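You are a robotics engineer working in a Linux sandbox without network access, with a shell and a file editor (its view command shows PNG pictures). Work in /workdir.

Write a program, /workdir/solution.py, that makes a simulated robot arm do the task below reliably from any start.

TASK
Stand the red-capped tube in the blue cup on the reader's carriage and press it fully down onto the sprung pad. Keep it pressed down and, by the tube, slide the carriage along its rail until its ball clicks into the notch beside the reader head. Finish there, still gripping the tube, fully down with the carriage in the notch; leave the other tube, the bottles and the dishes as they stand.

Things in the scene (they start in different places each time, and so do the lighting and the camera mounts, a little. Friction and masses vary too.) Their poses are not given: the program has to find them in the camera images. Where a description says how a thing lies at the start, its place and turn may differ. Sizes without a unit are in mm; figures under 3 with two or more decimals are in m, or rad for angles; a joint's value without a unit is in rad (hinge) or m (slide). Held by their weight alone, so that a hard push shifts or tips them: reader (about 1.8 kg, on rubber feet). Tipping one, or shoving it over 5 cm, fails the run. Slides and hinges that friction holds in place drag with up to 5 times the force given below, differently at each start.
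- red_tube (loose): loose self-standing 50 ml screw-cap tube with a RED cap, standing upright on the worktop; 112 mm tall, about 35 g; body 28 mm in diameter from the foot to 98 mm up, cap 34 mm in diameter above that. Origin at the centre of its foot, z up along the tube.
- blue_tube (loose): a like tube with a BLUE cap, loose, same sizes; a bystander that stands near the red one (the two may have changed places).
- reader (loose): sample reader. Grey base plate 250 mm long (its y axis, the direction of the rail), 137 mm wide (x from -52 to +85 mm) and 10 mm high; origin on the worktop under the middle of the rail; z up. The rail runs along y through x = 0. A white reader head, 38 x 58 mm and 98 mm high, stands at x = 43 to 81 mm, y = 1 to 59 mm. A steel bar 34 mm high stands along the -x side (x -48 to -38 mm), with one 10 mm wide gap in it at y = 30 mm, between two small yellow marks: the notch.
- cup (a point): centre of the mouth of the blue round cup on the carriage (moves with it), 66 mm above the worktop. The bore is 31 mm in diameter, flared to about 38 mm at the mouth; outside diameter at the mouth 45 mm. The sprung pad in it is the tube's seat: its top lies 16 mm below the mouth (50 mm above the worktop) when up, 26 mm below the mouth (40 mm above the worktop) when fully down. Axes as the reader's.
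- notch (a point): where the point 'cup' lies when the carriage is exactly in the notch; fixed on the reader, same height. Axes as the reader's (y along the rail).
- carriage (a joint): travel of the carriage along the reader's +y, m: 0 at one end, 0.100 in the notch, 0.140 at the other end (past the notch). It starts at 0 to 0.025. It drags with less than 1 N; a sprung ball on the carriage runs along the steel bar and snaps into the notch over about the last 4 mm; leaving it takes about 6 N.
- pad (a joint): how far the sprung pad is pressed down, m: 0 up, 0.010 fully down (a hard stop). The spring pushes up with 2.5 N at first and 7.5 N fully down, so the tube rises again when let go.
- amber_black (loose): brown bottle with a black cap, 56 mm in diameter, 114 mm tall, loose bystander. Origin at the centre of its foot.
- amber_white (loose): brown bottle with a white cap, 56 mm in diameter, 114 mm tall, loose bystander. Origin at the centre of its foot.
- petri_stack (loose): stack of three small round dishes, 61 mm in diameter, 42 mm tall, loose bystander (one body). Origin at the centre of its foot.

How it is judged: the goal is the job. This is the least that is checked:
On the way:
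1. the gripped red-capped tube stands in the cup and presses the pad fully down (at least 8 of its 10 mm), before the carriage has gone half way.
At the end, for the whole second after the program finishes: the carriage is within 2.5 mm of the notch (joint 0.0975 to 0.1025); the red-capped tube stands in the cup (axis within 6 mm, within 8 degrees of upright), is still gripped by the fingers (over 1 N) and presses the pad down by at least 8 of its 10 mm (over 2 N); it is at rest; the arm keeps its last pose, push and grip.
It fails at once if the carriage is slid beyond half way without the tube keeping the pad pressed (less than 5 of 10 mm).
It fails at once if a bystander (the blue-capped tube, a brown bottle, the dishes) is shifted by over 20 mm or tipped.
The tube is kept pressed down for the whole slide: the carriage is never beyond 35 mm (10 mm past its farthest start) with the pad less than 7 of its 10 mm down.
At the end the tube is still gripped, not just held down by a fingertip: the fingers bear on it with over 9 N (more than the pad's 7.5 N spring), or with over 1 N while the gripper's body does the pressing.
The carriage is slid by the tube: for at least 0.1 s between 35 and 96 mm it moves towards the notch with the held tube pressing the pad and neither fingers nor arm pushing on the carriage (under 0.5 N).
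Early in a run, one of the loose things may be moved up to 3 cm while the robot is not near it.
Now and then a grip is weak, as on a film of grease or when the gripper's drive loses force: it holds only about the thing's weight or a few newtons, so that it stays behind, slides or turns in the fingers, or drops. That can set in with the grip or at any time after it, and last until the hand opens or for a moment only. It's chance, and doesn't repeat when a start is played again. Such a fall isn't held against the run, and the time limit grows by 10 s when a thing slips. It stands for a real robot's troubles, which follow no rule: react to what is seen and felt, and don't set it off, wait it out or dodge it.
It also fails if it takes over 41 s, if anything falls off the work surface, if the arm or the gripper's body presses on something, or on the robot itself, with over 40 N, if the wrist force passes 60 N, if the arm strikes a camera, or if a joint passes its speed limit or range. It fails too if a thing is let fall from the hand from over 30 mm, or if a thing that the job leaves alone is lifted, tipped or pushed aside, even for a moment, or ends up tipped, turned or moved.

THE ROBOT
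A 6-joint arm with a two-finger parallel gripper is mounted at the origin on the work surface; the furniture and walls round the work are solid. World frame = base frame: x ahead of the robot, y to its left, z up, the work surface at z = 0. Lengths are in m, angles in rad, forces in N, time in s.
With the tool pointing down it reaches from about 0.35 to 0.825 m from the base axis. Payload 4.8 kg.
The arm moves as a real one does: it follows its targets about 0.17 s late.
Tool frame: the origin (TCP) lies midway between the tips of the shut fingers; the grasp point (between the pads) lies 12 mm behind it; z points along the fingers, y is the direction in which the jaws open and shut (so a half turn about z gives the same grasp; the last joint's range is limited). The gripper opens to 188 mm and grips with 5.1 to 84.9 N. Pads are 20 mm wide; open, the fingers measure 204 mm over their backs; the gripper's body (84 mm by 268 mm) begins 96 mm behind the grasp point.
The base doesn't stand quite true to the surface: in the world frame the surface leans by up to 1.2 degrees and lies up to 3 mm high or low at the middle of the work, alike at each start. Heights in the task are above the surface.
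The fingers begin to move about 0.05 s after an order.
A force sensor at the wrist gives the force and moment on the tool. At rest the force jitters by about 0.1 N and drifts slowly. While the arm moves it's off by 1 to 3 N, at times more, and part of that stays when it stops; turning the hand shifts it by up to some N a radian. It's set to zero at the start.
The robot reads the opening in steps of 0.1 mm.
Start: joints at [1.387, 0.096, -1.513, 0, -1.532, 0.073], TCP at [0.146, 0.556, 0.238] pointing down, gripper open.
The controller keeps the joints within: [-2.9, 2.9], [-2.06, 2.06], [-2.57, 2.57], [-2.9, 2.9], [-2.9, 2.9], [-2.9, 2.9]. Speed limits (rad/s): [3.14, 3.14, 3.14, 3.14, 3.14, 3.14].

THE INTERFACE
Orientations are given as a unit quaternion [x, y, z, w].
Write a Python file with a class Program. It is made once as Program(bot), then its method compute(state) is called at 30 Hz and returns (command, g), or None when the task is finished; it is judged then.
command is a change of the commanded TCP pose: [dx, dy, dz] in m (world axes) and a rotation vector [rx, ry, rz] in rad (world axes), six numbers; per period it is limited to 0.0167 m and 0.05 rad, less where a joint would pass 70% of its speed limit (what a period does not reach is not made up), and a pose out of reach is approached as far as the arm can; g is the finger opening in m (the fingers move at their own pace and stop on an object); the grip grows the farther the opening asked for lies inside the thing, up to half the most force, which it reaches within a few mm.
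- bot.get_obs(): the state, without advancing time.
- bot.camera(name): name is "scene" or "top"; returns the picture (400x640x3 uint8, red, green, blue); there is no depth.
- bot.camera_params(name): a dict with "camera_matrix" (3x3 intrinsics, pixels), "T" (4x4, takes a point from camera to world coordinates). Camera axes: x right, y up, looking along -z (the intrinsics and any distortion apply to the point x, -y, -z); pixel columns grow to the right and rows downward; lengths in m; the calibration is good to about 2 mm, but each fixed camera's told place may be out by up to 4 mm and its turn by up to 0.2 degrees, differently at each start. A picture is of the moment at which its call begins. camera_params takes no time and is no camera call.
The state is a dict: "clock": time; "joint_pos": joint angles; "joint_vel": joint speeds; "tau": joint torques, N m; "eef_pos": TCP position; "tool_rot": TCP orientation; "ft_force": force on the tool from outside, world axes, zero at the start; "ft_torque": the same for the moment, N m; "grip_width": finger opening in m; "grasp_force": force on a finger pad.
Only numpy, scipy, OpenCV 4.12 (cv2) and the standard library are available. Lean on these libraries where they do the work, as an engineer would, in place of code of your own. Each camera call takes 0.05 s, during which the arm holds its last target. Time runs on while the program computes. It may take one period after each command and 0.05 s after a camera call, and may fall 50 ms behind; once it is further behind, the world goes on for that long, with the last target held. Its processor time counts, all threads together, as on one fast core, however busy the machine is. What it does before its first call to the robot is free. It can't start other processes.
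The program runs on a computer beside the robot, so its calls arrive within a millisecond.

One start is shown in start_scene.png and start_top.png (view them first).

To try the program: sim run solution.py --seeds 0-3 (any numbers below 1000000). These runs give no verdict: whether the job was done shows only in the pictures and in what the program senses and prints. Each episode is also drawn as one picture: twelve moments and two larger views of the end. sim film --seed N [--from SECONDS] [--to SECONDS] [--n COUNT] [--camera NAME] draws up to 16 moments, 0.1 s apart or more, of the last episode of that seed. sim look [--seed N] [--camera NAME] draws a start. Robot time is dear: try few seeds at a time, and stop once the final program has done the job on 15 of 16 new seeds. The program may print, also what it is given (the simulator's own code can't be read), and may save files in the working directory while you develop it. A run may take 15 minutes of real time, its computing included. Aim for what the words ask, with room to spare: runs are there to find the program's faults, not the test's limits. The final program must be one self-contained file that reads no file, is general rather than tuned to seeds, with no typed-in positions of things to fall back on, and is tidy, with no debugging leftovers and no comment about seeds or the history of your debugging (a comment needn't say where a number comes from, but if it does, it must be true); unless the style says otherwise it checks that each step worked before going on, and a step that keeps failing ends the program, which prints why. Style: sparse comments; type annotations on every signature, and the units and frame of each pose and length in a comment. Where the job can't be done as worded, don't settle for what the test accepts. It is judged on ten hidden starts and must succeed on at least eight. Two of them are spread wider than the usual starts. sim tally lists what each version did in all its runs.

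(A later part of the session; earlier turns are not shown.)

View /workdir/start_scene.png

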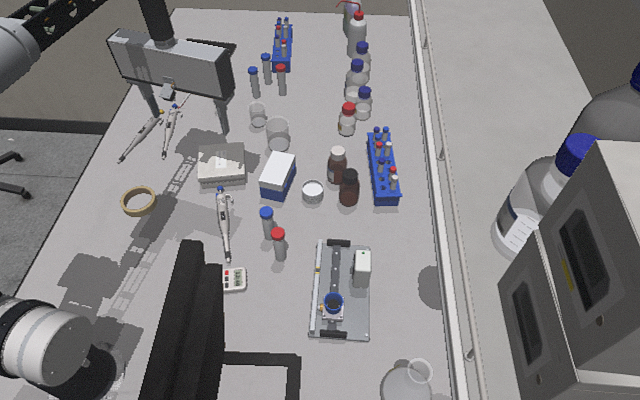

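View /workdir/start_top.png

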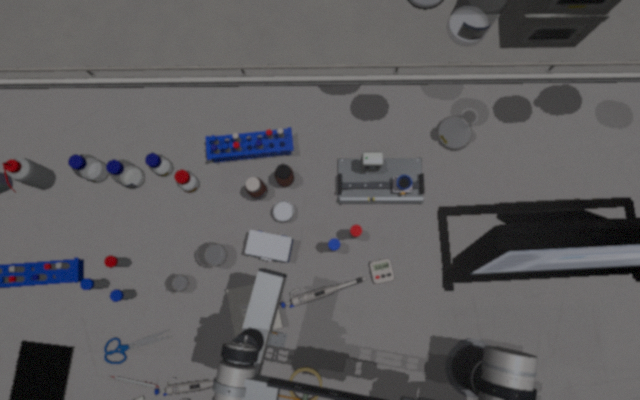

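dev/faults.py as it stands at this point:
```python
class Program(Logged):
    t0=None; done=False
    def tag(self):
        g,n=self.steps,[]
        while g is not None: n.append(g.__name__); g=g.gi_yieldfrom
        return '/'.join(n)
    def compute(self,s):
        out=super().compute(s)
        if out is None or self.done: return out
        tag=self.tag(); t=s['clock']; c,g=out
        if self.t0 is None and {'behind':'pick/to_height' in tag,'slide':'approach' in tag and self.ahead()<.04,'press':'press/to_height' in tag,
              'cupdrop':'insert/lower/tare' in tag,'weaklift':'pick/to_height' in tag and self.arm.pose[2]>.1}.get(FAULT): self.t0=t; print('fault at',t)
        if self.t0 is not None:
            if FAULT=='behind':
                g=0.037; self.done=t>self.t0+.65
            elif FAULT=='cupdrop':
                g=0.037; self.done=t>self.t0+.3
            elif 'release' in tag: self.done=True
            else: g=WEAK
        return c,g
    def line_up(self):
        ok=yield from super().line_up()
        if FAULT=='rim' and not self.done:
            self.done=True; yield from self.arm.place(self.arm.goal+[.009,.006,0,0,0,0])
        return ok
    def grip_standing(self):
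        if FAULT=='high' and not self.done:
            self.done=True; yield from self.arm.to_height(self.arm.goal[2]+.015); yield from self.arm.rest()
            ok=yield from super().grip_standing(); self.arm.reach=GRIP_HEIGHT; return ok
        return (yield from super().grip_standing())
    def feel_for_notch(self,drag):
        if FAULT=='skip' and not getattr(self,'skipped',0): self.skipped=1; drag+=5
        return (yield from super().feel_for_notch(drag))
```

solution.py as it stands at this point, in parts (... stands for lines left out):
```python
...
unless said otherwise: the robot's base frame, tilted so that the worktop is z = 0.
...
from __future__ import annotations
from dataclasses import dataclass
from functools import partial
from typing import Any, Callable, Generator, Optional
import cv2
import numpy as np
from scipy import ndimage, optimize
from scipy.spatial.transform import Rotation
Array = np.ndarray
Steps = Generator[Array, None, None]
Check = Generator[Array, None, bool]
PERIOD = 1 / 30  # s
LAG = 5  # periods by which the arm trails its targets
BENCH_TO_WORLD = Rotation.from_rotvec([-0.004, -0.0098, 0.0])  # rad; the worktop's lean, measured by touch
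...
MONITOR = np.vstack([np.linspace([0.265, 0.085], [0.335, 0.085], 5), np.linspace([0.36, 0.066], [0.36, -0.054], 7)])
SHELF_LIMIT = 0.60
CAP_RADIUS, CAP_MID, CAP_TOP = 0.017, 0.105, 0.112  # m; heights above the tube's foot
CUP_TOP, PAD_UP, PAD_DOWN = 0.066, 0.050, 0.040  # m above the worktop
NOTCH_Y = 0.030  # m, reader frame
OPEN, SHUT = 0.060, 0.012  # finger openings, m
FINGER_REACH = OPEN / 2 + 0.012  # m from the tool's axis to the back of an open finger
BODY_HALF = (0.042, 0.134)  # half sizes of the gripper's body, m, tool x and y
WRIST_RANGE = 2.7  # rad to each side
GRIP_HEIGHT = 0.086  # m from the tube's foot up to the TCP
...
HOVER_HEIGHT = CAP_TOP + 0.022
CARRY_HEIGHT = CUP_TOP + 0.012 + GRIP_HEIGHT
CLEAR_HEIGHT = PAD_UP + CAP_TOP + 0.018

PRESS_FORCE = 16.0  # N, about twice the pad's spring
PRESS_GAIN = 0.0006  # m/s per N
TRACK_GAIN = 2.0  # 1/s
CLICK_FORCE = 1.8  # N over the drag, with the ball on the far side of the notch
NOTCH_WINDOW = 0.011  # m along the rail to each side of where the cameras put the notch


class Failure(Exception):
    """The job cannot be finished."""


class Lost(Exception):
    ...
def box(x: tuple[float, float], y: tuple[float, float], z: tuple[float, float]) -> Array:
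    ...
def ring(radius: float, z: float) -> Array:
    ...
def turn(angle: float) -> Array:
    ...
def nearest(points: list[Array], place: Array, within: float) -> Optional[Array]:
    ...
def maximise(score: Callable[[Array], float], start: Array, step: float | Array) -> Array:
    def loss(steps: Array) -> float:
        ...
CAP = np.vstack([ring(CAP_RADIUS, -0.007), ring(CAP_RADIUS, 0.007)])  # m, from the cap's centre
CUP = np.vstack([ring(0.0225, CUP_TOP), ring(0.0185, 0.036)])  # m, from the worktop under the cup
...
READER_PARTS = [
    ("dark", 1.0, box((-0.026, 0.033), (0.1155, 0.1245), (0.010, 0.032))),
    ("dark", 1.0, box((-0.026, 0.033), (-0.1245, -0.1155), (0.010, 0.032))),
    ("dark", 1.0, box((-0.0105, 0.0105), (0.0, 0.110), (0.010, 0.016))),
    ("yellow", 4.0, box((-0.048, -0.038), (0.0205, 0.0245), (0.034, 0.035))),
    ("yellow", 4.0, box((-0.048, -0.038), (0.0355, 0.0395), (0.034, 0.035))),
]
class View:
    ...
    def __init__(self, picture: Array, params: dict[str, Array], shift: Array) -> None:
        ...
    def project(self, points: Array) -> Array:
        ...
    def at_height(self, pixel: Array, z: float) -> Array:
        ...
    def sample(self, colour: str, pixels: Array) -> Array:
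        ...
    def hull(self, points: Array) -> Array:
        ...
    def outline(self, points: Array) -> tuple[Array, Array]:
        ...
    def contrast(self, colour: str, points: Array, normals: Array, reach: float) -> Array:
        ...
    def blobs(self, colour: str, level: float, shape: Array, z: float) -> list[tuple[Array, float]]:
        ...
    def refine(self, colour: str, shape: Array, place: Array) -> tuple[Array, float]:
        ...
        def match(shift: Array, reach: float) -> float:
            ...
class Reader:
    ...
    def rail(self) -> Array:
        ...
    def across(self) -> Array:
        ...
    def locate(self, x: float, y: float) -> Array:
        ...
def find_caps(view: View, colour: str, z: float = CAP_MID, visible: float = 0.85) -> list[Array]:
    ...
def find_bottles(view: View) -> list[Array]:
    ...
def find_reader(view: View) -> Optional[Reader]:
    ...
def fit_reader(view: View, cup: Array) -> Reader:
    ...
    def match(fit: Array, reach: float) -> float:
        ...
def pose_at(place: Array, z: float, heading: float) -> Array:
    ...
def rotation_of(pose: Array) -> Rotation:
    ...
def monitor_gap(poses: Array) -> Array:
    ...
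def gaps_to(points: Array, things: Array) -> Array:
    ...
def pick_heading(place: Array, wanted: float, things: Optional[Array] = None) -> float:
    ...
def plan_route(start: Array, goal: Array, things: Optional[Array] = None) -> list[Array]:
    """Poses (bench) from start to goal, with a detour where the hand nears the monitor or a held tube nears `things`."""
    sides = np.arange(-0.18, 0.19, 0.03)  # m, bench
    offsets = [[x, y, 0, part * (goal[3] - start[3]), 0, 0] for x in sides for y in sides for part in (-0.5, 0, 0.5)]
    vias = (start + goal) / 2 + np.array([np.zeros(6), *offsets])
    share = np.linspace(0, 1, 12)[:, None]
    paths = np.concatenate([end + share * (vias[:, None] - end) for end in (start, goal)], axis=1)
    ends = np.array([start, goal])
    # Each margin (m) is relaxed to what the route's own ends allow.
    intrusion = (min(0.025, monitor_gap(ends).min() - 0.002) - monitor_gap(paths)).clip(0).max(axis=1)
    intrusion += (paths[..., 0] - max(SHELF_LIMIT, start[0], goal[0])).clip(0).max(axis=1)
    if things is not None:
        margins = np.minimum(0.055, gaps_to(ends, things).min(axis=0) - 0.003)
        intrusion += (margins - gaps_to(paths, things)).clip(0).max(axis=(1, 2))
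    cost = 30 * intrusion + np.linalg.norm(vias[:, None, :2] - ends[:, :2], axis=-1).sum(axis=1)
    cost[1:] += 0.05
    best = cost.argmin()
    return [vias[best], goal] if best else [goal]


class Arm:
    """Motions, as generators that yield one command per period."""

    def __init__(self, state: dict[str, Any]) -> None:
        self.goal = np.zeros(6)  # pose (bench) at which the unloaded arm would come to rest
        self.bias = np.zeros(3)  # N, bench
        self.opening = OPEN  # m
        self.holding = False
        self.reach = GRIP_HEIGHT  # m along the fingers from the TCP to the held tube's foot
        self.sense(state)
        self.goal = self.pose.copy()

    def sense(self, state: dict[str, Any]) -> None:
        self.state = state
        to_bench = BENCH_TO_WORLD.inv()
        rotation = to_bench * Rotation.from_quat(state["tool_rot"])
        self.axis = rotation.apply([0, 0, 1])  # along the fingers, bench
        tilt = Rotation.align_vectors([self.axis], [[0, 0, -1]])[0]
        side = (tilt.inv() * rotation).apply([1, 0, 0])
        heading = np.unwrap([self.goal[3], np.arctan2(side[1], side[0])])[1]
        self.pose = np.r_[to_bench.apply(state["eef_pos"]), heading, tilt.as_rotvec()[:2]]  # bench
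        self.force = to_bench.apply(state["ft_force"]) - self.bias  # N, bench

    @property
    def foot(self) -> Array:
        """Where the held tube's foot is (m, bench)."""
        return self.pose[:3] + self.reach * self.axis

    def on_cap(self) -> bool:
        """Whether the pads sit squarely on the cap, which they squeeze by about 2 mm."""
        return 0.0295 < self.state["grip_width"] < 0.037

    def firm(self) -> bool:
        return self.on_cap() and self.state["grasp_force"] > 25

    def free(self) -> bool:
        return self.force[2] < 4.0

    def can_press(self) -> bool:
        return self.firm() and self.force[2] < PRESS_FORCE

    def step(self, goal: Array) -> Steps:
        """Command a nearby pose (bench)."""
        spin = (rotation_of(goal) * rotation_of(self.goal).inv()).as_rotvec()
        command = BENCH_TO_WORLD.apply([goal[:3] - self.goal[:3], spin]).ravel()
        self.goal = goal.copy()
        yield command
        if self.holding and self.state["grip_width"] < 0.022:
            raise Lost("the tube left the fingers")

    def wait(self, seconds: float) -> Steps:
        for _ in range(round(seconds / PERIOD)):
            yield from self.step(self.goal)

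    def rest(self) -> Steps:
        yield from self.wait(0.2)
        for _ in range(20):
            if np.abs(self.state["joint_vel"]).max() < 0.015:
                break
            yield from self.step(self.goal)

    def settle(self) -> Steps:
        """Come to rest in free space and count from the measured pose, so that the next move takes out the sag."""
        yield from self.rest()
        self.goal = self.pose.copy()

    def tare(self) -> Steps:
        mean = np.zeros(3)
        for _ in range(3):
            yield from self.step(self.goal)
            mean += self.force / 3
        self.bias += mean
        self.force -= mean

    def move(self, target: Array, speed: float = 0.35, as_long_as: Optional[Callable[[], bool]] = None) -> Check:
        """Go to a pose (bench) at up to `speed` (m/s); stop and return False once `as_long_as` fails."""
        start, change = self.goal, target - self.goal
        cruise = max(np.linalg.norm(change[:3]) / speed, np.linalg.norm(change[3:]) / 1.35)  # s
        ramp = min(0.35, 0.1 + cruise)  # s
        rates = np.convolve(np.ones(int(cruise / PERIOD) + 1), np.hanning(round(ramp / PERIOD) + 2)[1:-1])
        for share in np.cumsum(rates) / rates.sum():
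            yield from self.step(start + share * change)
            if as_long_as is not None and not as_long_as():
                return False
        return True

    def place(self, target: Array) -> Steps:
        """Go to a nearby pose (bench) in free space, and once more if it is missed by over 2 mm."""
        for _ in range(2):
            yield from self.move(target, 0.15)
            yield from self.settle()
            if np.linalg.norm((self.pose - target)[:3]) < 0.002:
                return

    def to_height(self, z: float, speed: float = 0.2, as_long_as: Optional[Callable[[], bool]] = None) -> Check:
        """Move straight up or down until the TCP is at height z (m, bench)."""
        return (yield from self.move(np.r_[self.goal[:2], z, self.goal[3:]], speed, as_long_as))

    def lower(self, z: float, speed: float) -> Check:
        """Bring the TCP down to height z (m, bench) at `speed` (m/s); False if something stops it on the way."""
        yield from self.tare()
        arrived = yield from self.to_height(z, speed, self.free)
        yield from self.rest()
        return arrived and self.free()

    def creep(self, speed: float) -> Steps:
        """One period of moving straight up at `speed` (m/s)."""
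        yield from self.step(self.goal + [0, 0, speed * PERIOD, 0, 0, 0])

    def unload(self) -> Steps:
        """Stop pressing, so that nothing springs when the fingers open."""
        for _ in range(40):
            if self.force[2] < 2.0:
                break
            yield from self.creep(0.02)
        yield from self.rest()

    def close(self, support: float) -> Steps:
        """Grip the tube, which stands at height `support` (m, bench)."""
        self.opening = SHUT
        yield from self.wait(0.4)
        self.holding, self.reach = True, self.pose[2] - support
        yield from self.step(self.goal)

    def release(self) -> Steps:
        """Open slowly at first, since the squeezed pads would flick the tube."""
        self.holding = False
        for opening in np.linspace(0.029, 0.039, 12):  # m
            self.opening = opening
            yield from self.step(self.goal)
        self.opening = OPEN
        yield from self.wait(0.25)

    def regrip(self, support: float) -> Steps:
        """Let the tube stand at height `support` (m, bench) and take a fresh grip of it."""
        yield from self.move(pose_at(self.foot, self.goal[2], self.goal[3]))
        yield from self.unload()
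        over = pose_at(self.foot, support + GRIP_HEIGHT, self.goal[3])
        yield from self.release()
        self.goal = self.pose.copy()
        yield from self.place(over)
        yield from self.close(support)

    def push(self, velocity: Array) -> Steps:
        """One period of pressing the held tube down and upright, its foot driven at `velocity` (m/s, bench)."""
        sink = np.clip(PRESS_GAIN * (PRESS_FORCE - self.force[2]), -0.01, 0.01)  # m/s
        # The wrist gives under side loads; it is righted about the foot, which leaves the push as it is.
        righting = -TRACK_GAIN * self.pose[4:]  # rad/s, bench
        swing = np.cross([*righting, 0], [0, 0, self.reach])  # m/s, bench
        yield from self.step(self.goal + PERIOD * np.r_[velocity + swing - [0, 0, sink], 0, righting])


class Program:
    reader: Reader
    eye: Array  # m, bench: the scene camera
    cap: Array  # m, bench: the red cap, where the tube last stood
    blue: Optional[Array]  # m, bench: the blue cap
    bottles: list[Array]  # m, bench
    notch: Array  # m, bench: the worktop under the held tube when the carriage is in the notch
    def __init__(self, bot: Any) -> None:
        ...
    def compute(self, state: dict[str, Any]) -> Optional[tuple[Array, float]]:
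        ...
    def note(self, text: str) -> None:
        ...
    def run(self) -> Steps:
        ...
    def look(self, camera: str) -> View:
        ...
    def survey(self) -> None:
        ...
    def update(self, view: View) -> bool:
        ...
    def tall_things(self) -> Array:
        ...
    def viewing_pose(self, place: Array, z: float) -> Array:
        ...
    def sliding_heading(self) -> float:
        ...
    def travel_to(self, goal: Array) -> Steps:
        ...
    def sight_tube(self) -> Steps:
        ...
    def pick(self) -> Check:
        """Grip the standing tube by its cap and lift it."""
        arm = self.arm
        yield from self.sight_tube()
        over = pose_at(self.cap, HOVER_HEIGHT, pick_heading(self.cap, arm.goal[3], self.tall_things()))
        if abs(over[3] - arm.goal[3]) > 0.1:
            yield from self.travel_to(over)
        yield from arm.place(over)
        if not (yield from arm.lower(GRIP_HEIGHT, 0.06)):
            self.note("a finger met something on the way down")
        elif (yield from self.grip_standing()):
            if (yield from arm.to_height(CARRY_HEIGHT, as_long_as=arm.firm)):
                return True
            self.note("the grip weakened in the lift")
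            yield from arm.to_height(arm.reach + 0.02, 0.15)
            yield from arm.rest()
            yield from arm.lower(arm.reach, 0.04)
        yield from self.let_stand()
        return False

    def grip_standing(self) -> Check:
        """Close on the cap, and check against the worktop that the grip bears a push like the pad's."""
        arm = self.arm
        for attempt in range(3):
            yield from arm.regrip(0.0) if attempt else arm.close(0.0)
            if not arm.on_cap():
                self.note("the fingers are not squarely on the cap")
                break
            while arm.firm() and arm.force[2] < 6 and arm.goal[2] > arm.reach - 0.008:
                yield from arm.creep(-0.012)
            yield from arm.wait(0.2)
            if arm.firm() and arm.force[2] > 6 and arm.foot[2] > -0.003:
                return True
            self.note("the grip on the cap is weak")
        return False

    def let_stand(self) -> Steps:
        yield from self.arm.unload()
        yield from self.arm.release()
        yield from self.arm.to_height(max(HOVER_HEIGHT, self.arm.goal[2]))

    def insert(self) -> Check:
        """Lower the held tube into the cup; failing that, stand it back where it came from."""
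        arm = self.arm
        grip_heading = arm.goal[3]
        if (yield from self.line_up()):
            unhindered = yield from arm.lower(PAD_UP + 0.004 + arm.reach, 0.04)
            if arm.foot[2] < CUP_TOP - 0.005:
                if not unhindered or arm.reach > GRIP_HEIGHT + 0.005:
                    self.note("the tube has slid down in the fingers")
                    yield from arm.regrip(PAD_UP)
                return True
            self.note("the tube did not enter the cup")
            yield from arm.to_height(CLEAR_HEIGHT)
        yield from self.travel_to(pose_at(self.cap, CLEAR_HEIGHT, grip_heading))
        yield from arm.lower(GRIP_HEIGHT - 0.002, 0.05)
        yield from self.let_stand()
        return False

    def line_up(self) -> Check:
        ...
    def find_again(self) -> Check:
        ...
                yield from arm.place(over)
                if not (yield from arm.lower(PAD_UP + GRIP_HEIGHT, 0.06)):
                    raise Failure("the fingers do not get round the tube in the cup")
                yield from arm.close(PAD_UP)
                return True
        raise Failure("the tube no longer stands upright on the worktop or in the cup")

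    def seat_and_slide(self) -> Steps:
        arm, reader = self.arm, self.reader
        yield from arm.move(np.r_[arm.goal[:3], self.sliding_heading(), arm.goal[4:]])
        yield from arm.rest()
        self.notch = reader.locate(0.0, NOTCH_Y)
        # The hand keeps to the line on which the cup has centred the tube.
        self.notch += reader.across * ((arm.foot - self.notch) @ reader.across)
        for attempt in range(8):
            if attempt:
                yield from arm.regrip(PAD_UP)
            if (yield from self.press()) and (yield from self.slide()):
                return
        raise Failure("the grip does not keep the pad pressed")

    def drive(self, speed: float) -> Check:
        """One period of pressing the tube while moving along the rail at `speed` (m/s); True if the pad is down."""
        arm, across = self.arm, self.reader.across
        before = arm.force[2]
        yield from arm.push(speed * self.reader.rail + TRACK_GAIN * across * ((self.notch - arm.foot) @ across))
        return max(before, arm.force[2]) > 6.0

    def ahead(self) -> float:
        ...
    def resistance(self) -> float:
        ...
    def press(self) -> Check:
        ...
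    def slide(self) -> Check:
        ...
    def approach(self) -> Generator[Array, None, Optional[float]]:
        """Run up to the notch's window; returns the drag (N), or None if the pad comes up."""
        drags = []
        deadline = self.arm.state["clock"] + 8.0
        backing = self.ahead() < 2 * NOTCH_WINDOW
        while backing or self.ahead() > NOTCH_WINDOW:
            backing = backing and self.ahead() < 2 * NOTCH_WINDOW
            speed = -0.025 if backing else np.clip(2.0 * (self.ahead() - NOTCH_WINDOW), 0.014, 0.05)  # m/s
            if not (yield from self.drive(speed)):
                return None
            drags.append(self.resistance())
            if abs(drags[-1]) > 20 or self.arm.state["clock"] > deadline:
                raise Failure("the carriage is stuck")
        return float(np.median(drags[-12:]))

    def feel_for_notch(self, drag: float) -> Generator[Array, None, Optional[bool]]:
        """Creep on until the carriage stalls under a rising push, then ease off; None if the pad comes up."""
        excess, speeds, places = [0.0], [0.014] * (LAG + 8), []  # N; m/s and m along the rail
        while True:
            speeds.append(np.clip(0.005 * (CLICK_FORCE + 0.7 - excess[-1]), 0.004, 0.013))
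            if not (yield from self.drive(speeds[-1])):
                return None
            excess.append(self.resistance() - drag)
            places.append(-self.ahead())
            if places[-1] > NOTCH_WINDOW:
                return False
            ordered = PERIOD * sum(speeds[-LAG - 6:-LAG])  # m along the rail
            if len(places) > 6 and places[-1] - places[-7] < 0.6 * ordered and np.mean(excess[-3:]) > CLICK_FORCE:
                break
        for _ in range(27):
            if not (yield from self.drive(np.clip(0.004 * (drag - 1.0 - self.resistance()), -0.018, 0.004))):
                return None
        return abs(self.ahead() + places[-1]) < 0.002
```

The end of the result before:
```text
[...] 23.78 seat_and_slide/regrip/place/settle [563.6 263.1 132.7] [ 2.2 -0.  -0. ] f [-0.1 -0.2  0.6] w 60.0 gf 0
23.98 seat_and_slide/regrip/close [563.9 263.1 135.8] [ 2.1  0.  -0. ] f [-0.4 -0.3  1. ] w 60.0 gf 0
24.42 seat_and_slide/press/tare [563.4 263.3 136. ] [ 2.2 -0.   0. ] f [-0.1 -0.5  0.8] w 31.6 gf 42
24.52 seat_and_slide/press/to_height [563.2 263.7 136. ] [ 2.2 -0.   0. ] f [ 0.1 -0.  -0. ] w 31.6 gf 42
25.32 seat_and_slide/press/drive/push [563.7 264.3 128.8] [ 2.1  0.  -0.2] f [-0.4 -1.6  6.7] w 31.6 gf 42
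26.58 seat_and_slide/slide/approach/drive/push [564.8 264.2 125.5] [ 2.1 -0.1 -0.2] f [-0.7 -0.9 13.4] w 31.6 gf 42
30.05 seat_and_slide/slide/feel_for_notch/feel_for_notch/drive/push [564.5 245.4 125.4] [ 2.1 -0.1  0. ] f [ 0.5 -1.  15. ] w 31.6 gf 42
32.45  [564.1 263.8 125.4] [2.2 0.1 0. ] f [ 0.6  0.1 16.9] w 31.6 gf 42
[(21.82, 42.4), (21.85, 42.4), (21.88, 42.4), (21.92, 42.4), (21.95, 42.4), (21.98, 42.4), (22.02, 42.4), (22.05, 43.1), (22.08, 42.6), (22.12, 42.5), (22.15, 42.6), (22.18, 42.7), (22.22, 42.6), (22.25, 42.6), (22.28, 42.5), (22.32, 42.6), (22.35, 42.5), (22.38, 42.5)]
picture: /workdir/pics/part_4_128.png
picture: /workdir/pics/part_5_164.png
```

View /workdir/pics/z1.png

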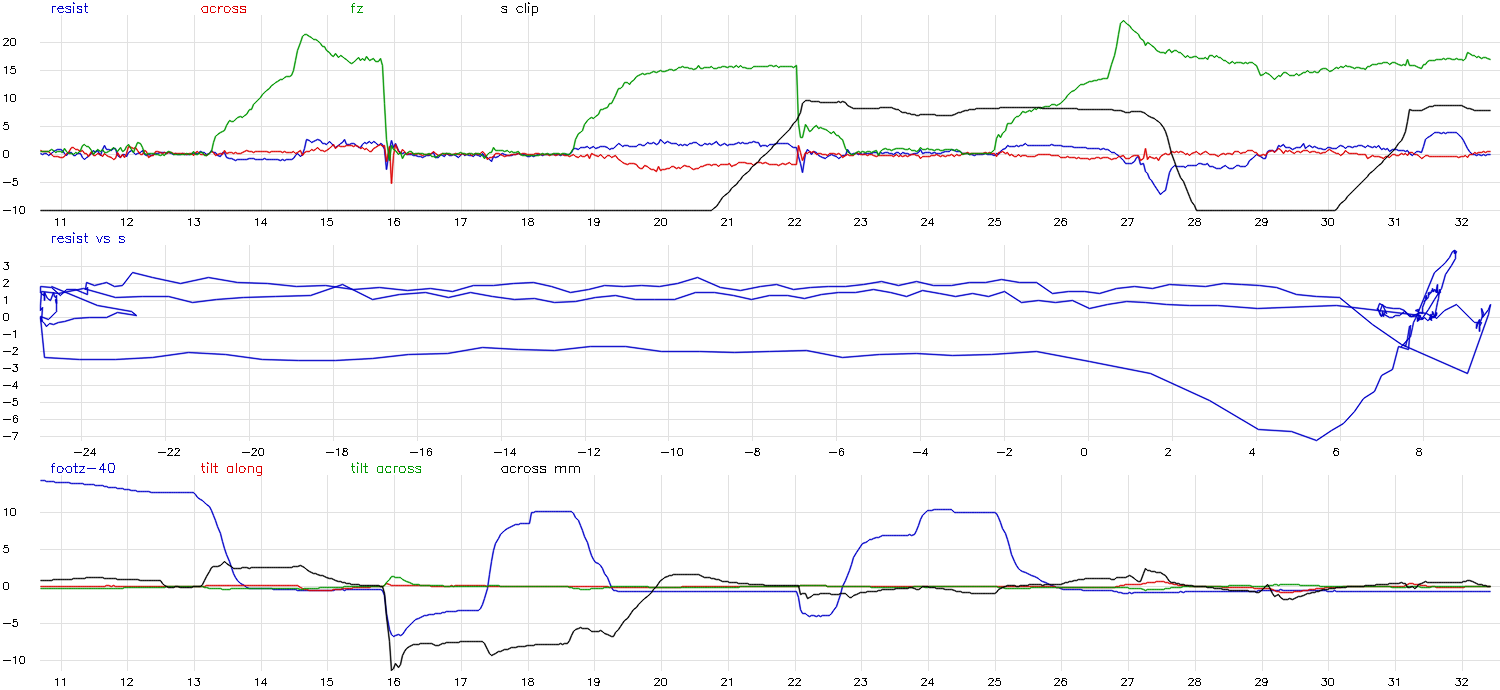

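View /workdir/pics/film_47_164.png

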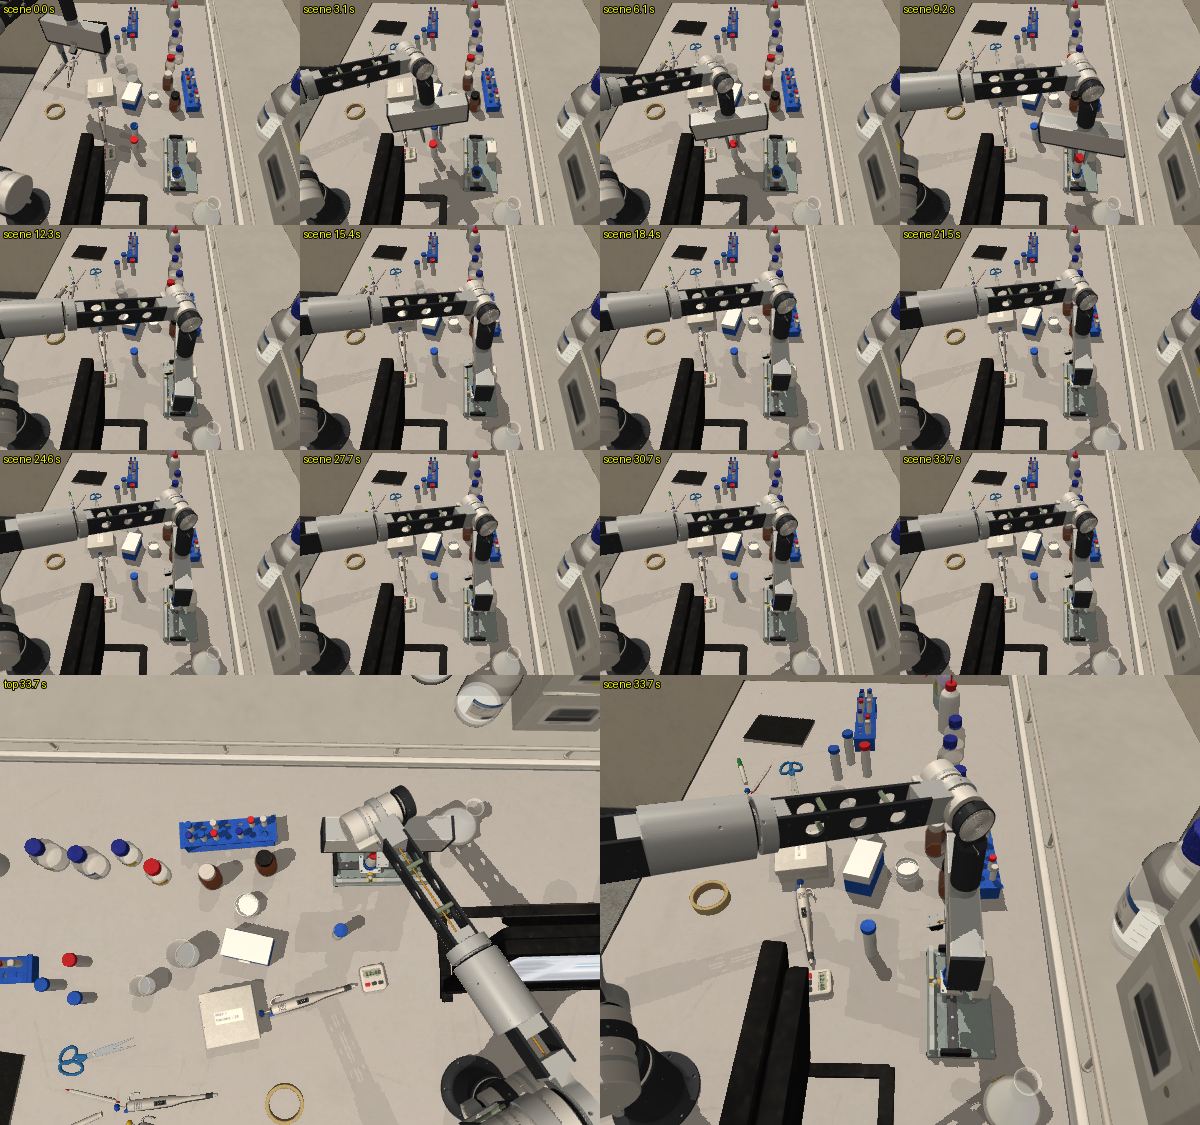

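```bash
cd /workdir; python3 - <<'E'
s=open('solution.py').read()
def rep(a,b):
    global s
    assert s.count(a)==1,(s.count(a),a)
    s=s.replace(a,b)
rep('''    def regrip(self, support: float) -> Steps:
        """Let the tube stand at height `support` (m, bench) and take a fresh grip of it."""
        yield from self.move(pose_at(self.foot, self.goal[2], self.goal[3]))
        yield from self.unload()
        over = pose_at(self.foot, support + GRIP_HEIGHT, self.goal[3])
        yield from self.release()
        self.goal = self.pose.copy()
        yield from self.place(over)
''','''    def regrip(self, place: Array, support: float) -> Steps:
        """Let the tube stand over `place` at height `support` (m, bench) and take a fresh grip of it."""
        over = pose_at(place, support + GRIP_HEIGHT, self.goal[3])
        yield from self.unload()
        yield from self.release()
        self.goal = self.pose.copy()
        yield from self.place(over)
''')
a=s.index("        if not (yield from arm.lower(GRIP_HEIGHT, 0.06)):"); b=s.index("    def let_stand(")
s=s[:a]+'''        if (yield from arm.lower(GRIP_HEIGHT, 0.06)):
            for attempt in range(3):
                yield from arm.regrip(self.cap, 0.0) if attempt else arm.close(0.0)
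                if not arm.on_cap():
                    break
                if (yield from self.prove_grip()) and (yield from self.lift()):
                    return True
        self.note("no good grip on the cap")
        yield from self.let_stand()
        return False

    def prove_grip(self) -> Check:
        """Check against the worktop that the grip bears a push like the pad's."""
        arm = self.arm
        while arm.firm() and arm.force[2] < 6 and arm.goal[2] > arm.reach - 0.008:
            yield from arm.creep(-0.012)
        yield from arm.wait(0.2)
        if arm.firm() and arm.force[2] > 6 and arm.foot[2] > -0.003:
            return True
        self.note("the grip is weak")
        return False

    def lift(self) -> Check:
        """Lift the tube, or set it straight down again if the grip weakens."""
        arm = self.arm
        if (yield from arm.to_height(CARRY_HEIGHT, as_long_as=arm.firm)):
            return True
        self.note("the grip weakened in the lift")
        yield from arm.to_height(min(arm.goal[2], CAP_TOP + 0.005))
        yield from arm.rest()
        yield from arm.lower(arm.reach, 0.04)
        return False

'''+s[b:]
rep("yield from arm.regrip(PAD_UP)\n                return True","yield from arm.regrip(arm.foot, PAD_UP)\n                return True")
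a=s.index("    def seat_and_slide("); b=s.index("    def drive(")
s=s[:a]+'''    def seat_and_slide(self) -> Steps:
        arm, rail = self.arm, self.reader.rail
        entry = arm.foot  # m, bench
        yield from arm.move(np.r_[arm.goal[:3], self.sliding_heading(), arm.goal[4:]])
        yield from arm.rest()
        for attempt in range(8):
            if attempt:
                yield from arm.move(pose_at(arm.foot, arm.goal[2], arm.goal[3]))
                yield from arm.rest()
                yield from arm.regrip(entry + rail * ((arm.foot - entry) @ rail), PAD_UP)
            # The hand keeps to the line on which it holds the tube upright in the cup.
            self.notch = arm.foot + rail * ((self.reader.locate(0.0, NOTCH_Y) - arm.foot) @ rail)
            if (yield from self.press()) and (yield from self.slide()):
                return
        raise Failure("the grip does not keep the pad pressed")

'''+s[b:]
rep("NOTCH_WINDOW = 0.011  # m along the rail to each side of where the cameras put the notch","NOTCH_BEFORE, NOTCH_BEYOND = 0.011, 0.016  # m along the rail: the search, from where the cameras put the notch")
rep("places[-1] > NOTCH_WINDOW","places[-1] > NOTCH_BEYOND"); s=s.replace("NOTCH_WINDOW","NOTCH_BEFORE")
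rep("    notch: Array  # m, bench: the worktop under the held tube when the carriage is in the notch","    notch: Array  # m, bench: in plan, where the tube's foot is expected with the carriage in the notch")
open('solution.py','w').write(s)
f=open('dev/faults.py').read()
f=f.replace("'pick/to_height'","'lift/to_height'")
a=f.index("    def grip_standing"); b=f.index("    def feel_for")
f=f[:a]+f[b:]
f=f.replace("            elif 'release' in tag","            elif FAULT=='weaklift':\n                g=WEAK; self.done=t>self.t0+.22\n            elif 'release' in tag")
open('dev/faults.py','w').write(f)
E
sed -n 290,800p solution.py
```

```text
    headings = headings[np.abs(headings - middle) < WRIST_RANGE]
    poses = np.array([pose_at(place, 0, heading) for heading in headings])
    cost = np.abs(headings - wanted) + 300 * (0.015 - monitor_gap(poses)).clip(0)
    if things is not None:
        backs = np.array([[x, y, 0] for x in (-0.011, 0, 0.011) for y in (-FINGER_REACH, FINGER_REACH)])  # m, tool
        fingers = place + backs @ Rotation.from_euler("z", -headings[:, None]).as_matrix()
        cost += 150 * (0.018 - gaps_to(fingers, things).min(axis=(1, 2))).clip(0)
    return float(headings[cost.argmin()])


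def plan_route(start: Array, goal: Array, things: Optional[Array] = None) -> list[Array]:
    """Poses (bench) from start to goal, with a detour where the hand nears the monitor or a held tube nears `things`."""
    sides = np.arange(-0.18, 0.19, 0.03)  # m, bench
    offsets = [[x, y, 0, part * (goal[3] - start[3]), 0, 0] for x in sides for y in sides for part in (-0.5, 0, 0.5)]
    vias = (start + goal) / 2 + np.array([np.zeros(6), *offsets])
    share = np.linspace(0, 1, 12)[:, None]
    paths = np.concatenate([end + share * (vias[:, None] - end) for end in (start, goal)], axis=1)
    ends = np.array([start, goal])
    # Each margin (m) is relaxed to what the route's own ends allow.
    intrusion = (min(0.025, monitor_gap(ends).min() - 0.002) - monitor_gap(paths)).clip(0).max(axis=1)
    intrusion += (paths[..., 0] - max(SHELF_LIMIT, start[0], goal[0])).clip(0).max(axis=1)
    if things is not None:
        margins = np.minimum(0.055, gaps_to(ends, things).min(axis=0) - 0.003)
        intrusion += (margins - gaps_to(paths, things)).clip(0).max(axis=(1, 2))
    cost = 30 * intrusion + np.linalg.norm(vias[:, None, :2] - ends[:, :2], axis=-1).sum(axis=1)
    cost[1:] += 0.05
    best = cost.argmin()
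    return [vias[best], goal] if best else [goal]


class Arm:
    """Motions, as generators that yield one command per period."""

    def __init__(self, state: dict[str, Any]) -> None:
        self.goal = np.zeros(6)  # pose (bench) at which the unloaded arm would come to rest
        self.bias = np.zeros(3)  # N, bench
        self.opening = OPEN  # m
        self.holding = False
        self.reach = GRIP_HEIGHT  # m along the fingers from the TCP to the held tube's foot
        self.sense(state)
        self.goal = self.pose.copy()

    def sense(self, state: dict[str, Any]) -> None:
        self.state = state
        to_bench = BENCH_TO_WORLD.inv()
        rotation = to_bench * Rotation.from_quat(state["tool_rot"])
        self.axis = rotation.apply([0, 0, 1])  # along the fingers, bench
        tilt = Rotation.align_vectors([self.axis], [[0, 0, -1]])[0]
        side = (tilt.inv() * rotation).apply([1, 0, 0])
        heading = np.unwrap([self.goal[3], np.arctan2(side[1], side[0])])[1]
        self.pose = np.r_[to_bench.apply(state["eef_pos"]), heading, tilt.as_rotvec()[:2]]  # bench
        self.force = to_bench.apply(state["ft_force"]) - self.bias  # N, bench

    @property
    def foot(self) -> Array:
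        """Where the held tube's foot is (m, bench)."""
        return self.pose[:3] + self.reach * self.axis

    def on_cap(self) -> bool:
        """Whether the pads sit squarely on the cap, which they squeeze by about 2 mm."""
        return 0.0295 < self.state["grip_width"] < 0.037

    def firm(self) -> bool:
        return self.on_cap() and self.state["grasp_force"] > 25

    def free(self) -> bool:
        return self.force[2] < 4.0

    def can_press(self) -> bool:
        return self.firm() and self.force[2] < PRESS_FORCE

    def step(self, goal: Array) -> Steps:
        """Command a nearby pose (bench)."""
        spin = (rotation_of(goal) * rotation_of(self.goal).inv()).as_rotvec()
        command = BENCH_TO_WORLD.apply([goal[:3] - self.goal[:3], spin]).ravel()
        self.goal = goal.copy()
        yield command
        if self.holding and self.state["grip_width"] < 0.022:
            raise Lost("the tube left the fingers")

    def wait(self, seconds: float) -> Steps:
        for _ in range(round(seconds / PERIOD)):
            yield from self.step(self.goal)

    def rest(self) -> Steps:
        yield from self.wait(0.2)
        for _ in range(20):
            if np.abs(self.state["joint_vel"]).max() < 0.015:
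                break
            yield from self.step(self.goal)

    def settle(self) -> Steps:
        """Come to rest in free space and count from the measured pose, so that the next move takes out the sag."""
        yield from self.rest()
        self.goal = self.pose.copy()

    def tare(self) -> Steps:
        mean = np.zeros(3)
        for _ in range(3):
            yield from self.step(self.goal)
            mean += self.force / 3
        self.bias += mean
        self.force -= mean

    def move(self, target: Array, speed: float = 0.35, as_long_as: Optional[Callable[[], bool]] = None) -> Check:
        """Go to a pose (bench) at up to `speed` (m/s); stop and return False once `as_long_as` fails."""
        start, change = self.goal, target - self.goal
        cruise = max(np.linalg.norm(change[:3]) / speed, np.linalg.norm(change[3:]) / 1.35)  # s
        ramp = min(0.35, 0.1 + cruise)  # s
        rates = np.convolve(np.ones(int(cruise / PERIOD) + 1), np.hanning(round(ramp / PERIOD) + 2)[1:-1])
        for share in np.cumsum(rates) / rates.sum():
            yield from self.step(start + share * change)
            if as_long_as is not None and not as_long_as():
                return False
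        return True

    def place(self, target: Array) -> Steps:
        """Go to a nearby pose (bench) in free space, and once more if it is missed by over 2 mm."""
        for _ in range(2):
            yield from self.move(target, 0.15)
            yield from self.settle()
            if np.linalg.norm((self.pose - target)[:3]) < 0.002:
                return

    def to_height(self, z: float, speed: float = 0.2, as_long_as: Optional[Callable[[], bool]] = None) -> Check:
        """Move straight up or down until the TCP is at height z (m, bench)."""
        return (yield from self.move(np.r_[self.goal[:2], z, self.goal[3:]], speed, as_long_as))

    def lower(self, z: float, speed: float) -> Check:
        """Bring the TCP down to height z (m, bench) at `speed` (m/s); False if something stops it on the way."""
        yield from self.tare()
        arrived = yield from self.to_height(z, speed, self.free)
        yield from self.rest()
        return arrived and self.free()

    def creep(self, speed: float) -> Steps:
        """One period of moving straight up at `speed` (m/s)."""
        yield from self.step(self.goal + [0, 0, speed * PERIOD, 0, 0, 0])

    def unload(self) -> Steps:
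        """Stop pressing, so that nothing springs when the fingers open."""
        for _ in range(40):
            if self.force[2] < 2.0:
                break
            yield from self.creep(0.02)
        yield from self.rest()

    def close(self, support: float) -> Steps:
        """Grip the tube, which stands at height `support` (m, bench)."""
        self.opening = SHUT
        yield from self.wait(0.4)
        self.holding, self.reach = True, self.pose[2] - support
        yield from self.step(self.goal)

    def release(self) -> Steps:
        """Open slowly at first, since the squeezed pads would flick the tube."""
        self.holding = False
        for opening in np.linspace(0.029, 0.039, 12):  # m
            self.opening = opening
            yield from self.step(self.goal)
        self.opening = OPEN
        yield from self.wait(0.25)

    def regrip(self, place: Array, support: float) -> Steps:
        """Let the tube stand over `place` at height `support` (m, bench) and take a fresh grip of it."""
        over = pose_at(place, support + GRIP_HEIGHT, self.goal[3])
        yield from self.unload()
        yield from self.release()
        self.goal = self.pose.copy()
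        yield from self.place(over)
        yield from self.close(support)

    def push(self, velocity: Array) -> Steps:
        """One period of pressing the held tube down and upright, its foot driven at `velocity` (m/s, bench)."""
        sink = np.clip(PRESS_GAIN * (PRESS_FORCE - self.force[2]), -0.01, 0.01)  # m/s
        # The wrist gives under side loads; it is righted about the foot, which leaves the push as it is.
        righting = -TRACK_GAIN * self.pose[4:]  # rad/s, bench
        swing = np.cross([*righting, 0], [0, 0, self.reach])  # m/s, bench
        yield from self.step(self.goal + PERIOD * np.r_[velocity + swing - [0, 0, sink], 0, righting])


class Program:
    reader: Reader
    eye: Array  # m, bench: the scene camera
    cap: Array  # m, bench: the red cap, where the tube last stood
    blue: Optional[Array]  # m, bench: the blue cap
    bottles: list[Array]  # m, bench
    notch: Array  # m, bench: in plan, where the tube's foot is expected with the carriage in the notch

    def __init__(self, bot: Any) -> None:
        self.bot = bot
        self.arm = Arm(bot.get_obs())
        self.lookout = self.arm.pose.copy()  # pose (bench) that leaves both cameras a free view
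        self.shifts = {"scene": np.zeros(3), "top": np.zeros(3)}  # m, bench: corrections of the cameras' places
        self.steps = self.run()

    def compute(self, state: dict[str, Any]) -> Optional[tuple[Array, float]]:
        self.arm.sense(state)
        try:
            return next(self.steps), self.arm.opening
        except StopIteration:
            self.note("done, the carriage is in the notch with the pad pressed")
        except Failure as reason:
            self.note(f"giving up, {reason}")
        return None

    def note(self, text: str) -> None:
        print(f"{self.arm.state['clock']:.1f} s: {text}")

    def run(self) -> Steps:
        self.survey()
        in_cup = False
        for _ in range(5):
            try:
                if in_cup or ((yield from self.pick()) and (yield from self.insert())):
                    yield from self.seat_and_slide()
                    return
            except Lost as reason:
                self.note(str(reason))
                in_cup = yield from self.find_again()
        raise Failure("the tube could not be brought into the cup")

    def look(self, camera: str) -> View:
        return View(self.bot.camera(camera), self.bot.camera_params(camera), self.shifts[camera])

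    def survey(self) -> None:
        """Find everything with both cameras, and correct each camera's place to their mean."""
        for _ in range(4):
            scene, top = self.look("scene"), self.look("top")
            reader = find_reader(scene) or find_reader(top)
            if reader is None:
                continue
            caps = [nearest(find_caps(view, "red", visible=0.7), reader.cup, 0.4) for view in (scene, top)]
            if any(cap is None for cap in caps) or np.linalg.norm(caps[0] - caps[1]) > 0.02:
                continue
            self.reader, self.eye, self.cap = reader, scene.eye, (caps[0] + caps[1]) / 2
            self.shifts = {"scene": self.cap - caps[0], "top": self.cap - caps[1]}
            self.blue = nearest(find_caps(top, "blue"), self.cap, 0.4)
            self.bottles = find_bottles(top)
            return
        raise Failure("the cameras do not show the reader and the red-capped tube")

    def update(self, view: View) -> bool:
        """Follow the blue-capped tube and the reader, should they have been moved; True if the reader is seen."""
        if self.blue is not None and (blue := nearest(find_caps(view, "blue"), self.blue, 0.045)) is not None:
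            self.blue = blue
        reader = find_reader(view)
        if reader is None or np.linalg.norm(reader.cup - self.reader.cup) > 0.06:
            return False
        self.reader = reader
        return True

    def tall_things(self) -> Array:
        """What a finger or the carried tube could strike: rows of x, y and radius (m, bench)."""
        things = [[*self.reader.locate(0.062, y)[:2], 0.027] for y in (0.02, 0.04)]
        things += [[*bottle[:2], 0.033] for bottle in self.bottles]
        if self.blue is not None:
            things.append([*self.blue[:2], CAP_RADIUS])
        return np.array(things)

    def viewing_pose(self, place: Array, z: float) -> Array:
        """Pose over `place` at height z (m, bench) in which the scene camera sees between the fingers."""
        towards = self.eye - place
        return pose_at(place, z, pick_heading(place, np.arctan2(towards[1], towards[0])))

    def sliding_heading(self) -> float:
        """With the jaws along the rail, the carriage's drag cannot pivot the tube between the pads."""
        return pick_heading(self.reader.cup, self.reader.yaw)

    def travel_to(self, goal: Array) -> Steps:
        """Go to a pose (bench) round whatever is in the way."""
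        for pose in plan_route(self.arm.goal, goal, self.tall_things() if self.arm.holding else None):
            yield from self.arm.move(pose)
        yield from self.arm.settle()

    def sight_tube(self) -> Steps:
        """Hover just over the cap until a fresh picture confirms where it is."""
        for _ in range(3):
            yield from self.travel_to(self.viewing_pose(self.cap, HOVER_HEIGHT))
            view = self.look("scene")
            self.update(view)
            cap = nearest(find_caps(view, "red", visible=0.55), self.cap, 0.06)
            if cap is not None:
                moved, self.cap = np.linalg.norm(cap - self.cap), cap
                if moved < 0.004:
                    return
        raise Lost("the red cap is not under the hand")

    def pick(self) -> Check:
        """Grip the standing tube by its cap and lift it."""
        arm = self.arm
        yield from self.sight_tube()
        over = pose_at(self.cap, HOVER_HEIGHT, pick_heading(self.cap, arm.goal[3], self.tall_things()))
        if abs(over[3] - arm.goal[3]) > 0.1:
            yield from self.travel_to(over)
        yield from arm.place(over)
        if (yield from arm.lower(GRIP_HEIGHT, 0.06)):
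            for attempt in range(3):
                yield from arm.regrip(self.cap, 0.0) if attempt else arm.close(0.0)
                if not arm.on_cap():
                    break
                if (yield from self.prove_grip()) and (yield from self.lift()):
                    return True
        self.note("no good grip on the cap")
        yield from self.let_stand()
        return False

    def prove_grip(self) -> Check:
        """Check against the worktop that the grip bears a push like the pad's."""
        arm = self.arm
        while arm.firm() and arm.force[2] < 6 and arm.goal[2] > arm.reach - 0.008:
            yield from arm.creep(-0.012)
        yield from arm.wait(0.2)
        if arm.firm() and arm.force[2] > 6 and arm.foot[2] > -0.003:
            return True
        self.note("the grip is weak")
        return False

    def lift(self) -> Check:
        """Lift the tube, or set it straight down again if the grip weakens."""
        arm = self.arm
        if (yield from arm.to_height(CARRY_HEIGHT, as_long_as=arm.firm)):
            return True
        self.note("the grip weakened in the lift")
        yield from arm.to_height(min(arm.goal[2], CAP_TOP + 0.005))
        yield from arm.rest()
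        yield from arm.lower(arm.reach, 0.04)
        return False

    def let_stand(self) -> Steps:
        yield from self.arm.unload()
        yield from self.arm.release()
        yield from self.arm.to_height(max(HOVER_HEIGHT, self.arm.goal[2]))

    def insert(self) -> Check:
        """Lower the held tube into the cup; failing that, stand it back where it came from."""
        arm = self.arm
        grip_heading = arm.goal[3]
        if (yield from self.line_up()):
            unhindered = yield from arm.lower(PAD_UP + 0.004 + arm.reach, 0.04)
            if arm.foot[2] < CUP_TOP - 0.005:
                if not unhindered or arm.reach > GRIP_HEIGHT + 0.005:
                    self.note("the tube has slid down in the fingers")
                    yield from arm.regrip(arm.foot, PAD_UP)
                return True
            self.note("the tube did not enter the cup")
            yield from arm.to_height(CLEAR_HEIGHT)
        yield from self.travel_to(pose_at(self.cap, CLEAR_HEIGHT, grip_heading))
        yield from arm.lower(GRIP_HEIGHT - 0.002, 0.05)
        yield from self.let_stand()
        return False

    def line_up(self) -> Check:
        """Bring the tube over the cup, going by one picture of both so that the camera's errors cancel."""
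        arm = self.arm
        for beyond in (0.035, 0.060):  # m along the rail
            yield from self.travel_to(self.viewing_pose(self.reader.cup + beyond * self.reader.rail, CARRY_HEIGHT))
            view = self.look("scene")
            if self.update(view):
                break
        else:
            raise Failure("the cup is not to be seen")
        expected = arm.foot - CAP_MID * arm.axis  # m, bench
        cap = nearest(find_caps(view, "red", expected[2], 0.5), expected, 0.03)
        if cap is None:
            self.note("the cap is not to be seen between the fingers")
            return False
        # A cap that has slid down appears shifted towards the camera, by `sight` for each unit of slide.
        offset, sight = (cap - expected) * [1, 1, 0], (self.eye - expected) / (self.eye - expected)[2] * [1, 1, 0]
        slide = offset @ sight / (sight @ sight)  # m
        if slide > 0.010:
            arm.reach, offset = arm.reach + slide, offset - slide * sight
            yield from arm.to_height(CLEAR_HEIGHT, 0.1)
        over = pose_at(self.reader.cup - offset, CLEAR_HEIGHT if slide > 0.010 else CARRY_HEIGHT, arm.goal[3])
        turned = pose_at(over, over[2], self.sliding_heading())
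        if monitor_gap(np.linspace(over, turned, 30)).min() < 0.01:
            over = turned
            yield from self.travel_to(over)
        yield from arm.place(over)
        return True

    def find_again(self) -> Check:
        """Draw back and look for the tube with both cameras; True if it stood in the cup and is gripped again."""
        arm = self.arm
        arm.holding = False
        yield from arm.to_height(CLEAR_HEIGHT)
        yield from arm.rest()
        arm.opening = OPEN
        yield from self.travel_to(pose_at(self.lookout, CLEAR_HEIGHT, pick_heading(self.lookout, arm.goal[3])))
        for _ in range(3):
            views = [self.look(camera) for camera in self.shifts]
            for support in (0.0, PAD_UP):  # m, bench: the height of what the tube stands on
                caps = [nearest(find_caps(view, "red", support + CAP_MID), self.reader.cup, 0.4) for view in views]
                if any(cap is None for cap in caps) or np.linalg.norm(caps[0] - caps[1]) > 0.012:
                    continue
                if not support:
                    self.cap = (caps[0] + caps[1]) / 2
                    return False
                over = pose_at((caps[0] + caps[1]) / 2, CLEAR_HEIGHT, self.sliding_heading())
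                yield from self.travel_to(over)
                yield from arm.place(over)
                if not (yield from arm.lower(PAD_UP + GRIP_HEIGHT, 0.06)):
                    raise Failure("the fingers do not get round the tube in the cup")
                yield from arm.close(PAD_UP)
                return True
        raise Failure("the tube no longer stands upright on the worktop or in the cup")

    def seat_and_slide(self) -> Steps:
        arm, rail = self.arm, self.reader.rail
        entry = arm.foot  # m, bench
        yield from arm.move(np.r_[arm.goal[:3], self.sliding_heading(), arm.goal[4:]])
        yield from arm.rest()
        for attempt in range(8):
            if attempt:
                yield from arm.move(pose_at(arm.foot, arm.goal[2], arm.goal[3]))
                yield from arm.rest()
                yield from arm.regrip(entry + rail * ((arm.foot - entry) @ rail), PAD_UP)
            # The hand keeps to the line on which it holds the tube upright in the cup.
            self.notch = arm.foot + rail * ((self.reader.locate(0.0, NOTCH_Y) - arm.foot) @ rail)
            if (yield from self.press()) and (yield from self.slide()):
                return
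        raise Failure("the grip does not keep the pad pressed")

    def drive(self, speed: float) -> Check:
        """One period of pressing the tube while moving along the rail at `speed` (m/s); True if the pad is down."""
        arm, across = self.arm, self.reader.across
        before = arm.force[2]
        yield from arm.push(speed * self.reader.rail + TRACK_GAIN * across * ((self.notch - arm.foot) @ across))
        return max(before, arm.force[2]) > 6.0

    def ahead(self) -> float:
        """Distance (m) along the rail from the tube to where the cameras put the notch."""
        return (self.notch - self.arm.foot) @ self.reader.rail

    def resistance(self) -> float:
        return -self.arm.force @ self.reader.rail

    def press(self) -> Check:
        """Press the pad down; True once it bears the full force at the height of its stop."""
        arm = self.arm
        if arm.firm():
            yield from arm.tare()
            yield from arm.to_height(PAD_DOWN + arm.reach - 0.002, 0.025, arm.can_press)
            loaded = 0
            for _ in range(90):
                yield from self.drive(0.0)
                loaded = loaded + 1 if arm.force[2] > PRESS_FORCE - 3 else 0
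                if not arm.firm() or arm.foot[2] < PAD_DOWN - 0.004:
                    break
                if loaded >= 5 and arm.foot[2] < PAD_DOWN + 0.004:
                    return True
        self.note("the pad did not come to its stop" if arm.firm() else "the grip has weakened")
        return False

    def slide(self) -> Check:
        """Slide the carriage into the notch; False if the grip gives way."""
        for _ in range(3):
            drag = yield from self.approach()
            caught = None if drag is None else (yield from self.feel_for_notch(drag))
            if caught is None:
                self.note("the tube slid up between the fingers")
                return False
            if caught and self.arm.state["grasp_force"] < 12:
                self.note("the grip has weakened")
                return False
            if caught:
                return True
            self.note("the ball did not stay in the notch")
        raise Failure("the notch cannot be felt")

    def approach(self) -> Generator[Array, None, Optional[float]]:
        """Run up to the notch's window; returns the drag (N), or None if the pad comes up."""
        drags = []
        deadline = self.arm.state["clock"] + 8.0
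        backing = self.ahead() < 2 * NOTCH_BEFORE
        while backing or self.ahead() > NOTCH_BEFORE:
            backing = backing and self.ahead() < 2 * NOTCH_BEFORE
            speed = -0.025 if backing else np.clip(2.0 * (self.ahead() - NOTCH_BEFORE), 0.014, 0.05)  # m/s
            if not (yield from self.drive(speed)):
                return None
            drags.append(self.resistance())
            if abs(drags[-1]) > 20 or self.arm.state["clock"] > deadline:
                raise Failure("the carriage is stuck")
        return float(np.median(drags[-12:]))

    def feel_for_notch(self, drag: float) -> Generator[Array, None, Optional[bool]]:
        """Creep on until the carriage stalls under a rising push, then ease off; None if the pad comes up."""
        excess, speeds, places = [0.0], [0.014] * (LAG + 8), []  # N; m/s and m along the rail
        while True:
            speeds.append(np.clip(0.005 * (CLICK_FORCE + 0.7 - excess[-1]), 0.004, 0.013))
            if not (yield from self.drive(speeds[-1])):
                return None
            excess.append(self.resistance() - drag)
            places.append(-self.ahead())
            if places[-1] > NOTCH_BEYOND:
                return False
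            ordered = PERIOD * sum(speeds[-LAG - 6:-LAG])  # m along the rail
            if len(places) > 6 and places[-1] - places[-7] < 0.6 * ordered and np.mean(excess[-3:]) > CLICK_FORCE:
                break
        for _ in range(27):
            if not (yield from self.drive(np.clip(0.004 * (drag - 1.0 - self.resistance()), -0.018, 0.004))):
                return None
        return abs(self.ahead() + places[-1]) < 0.002
```

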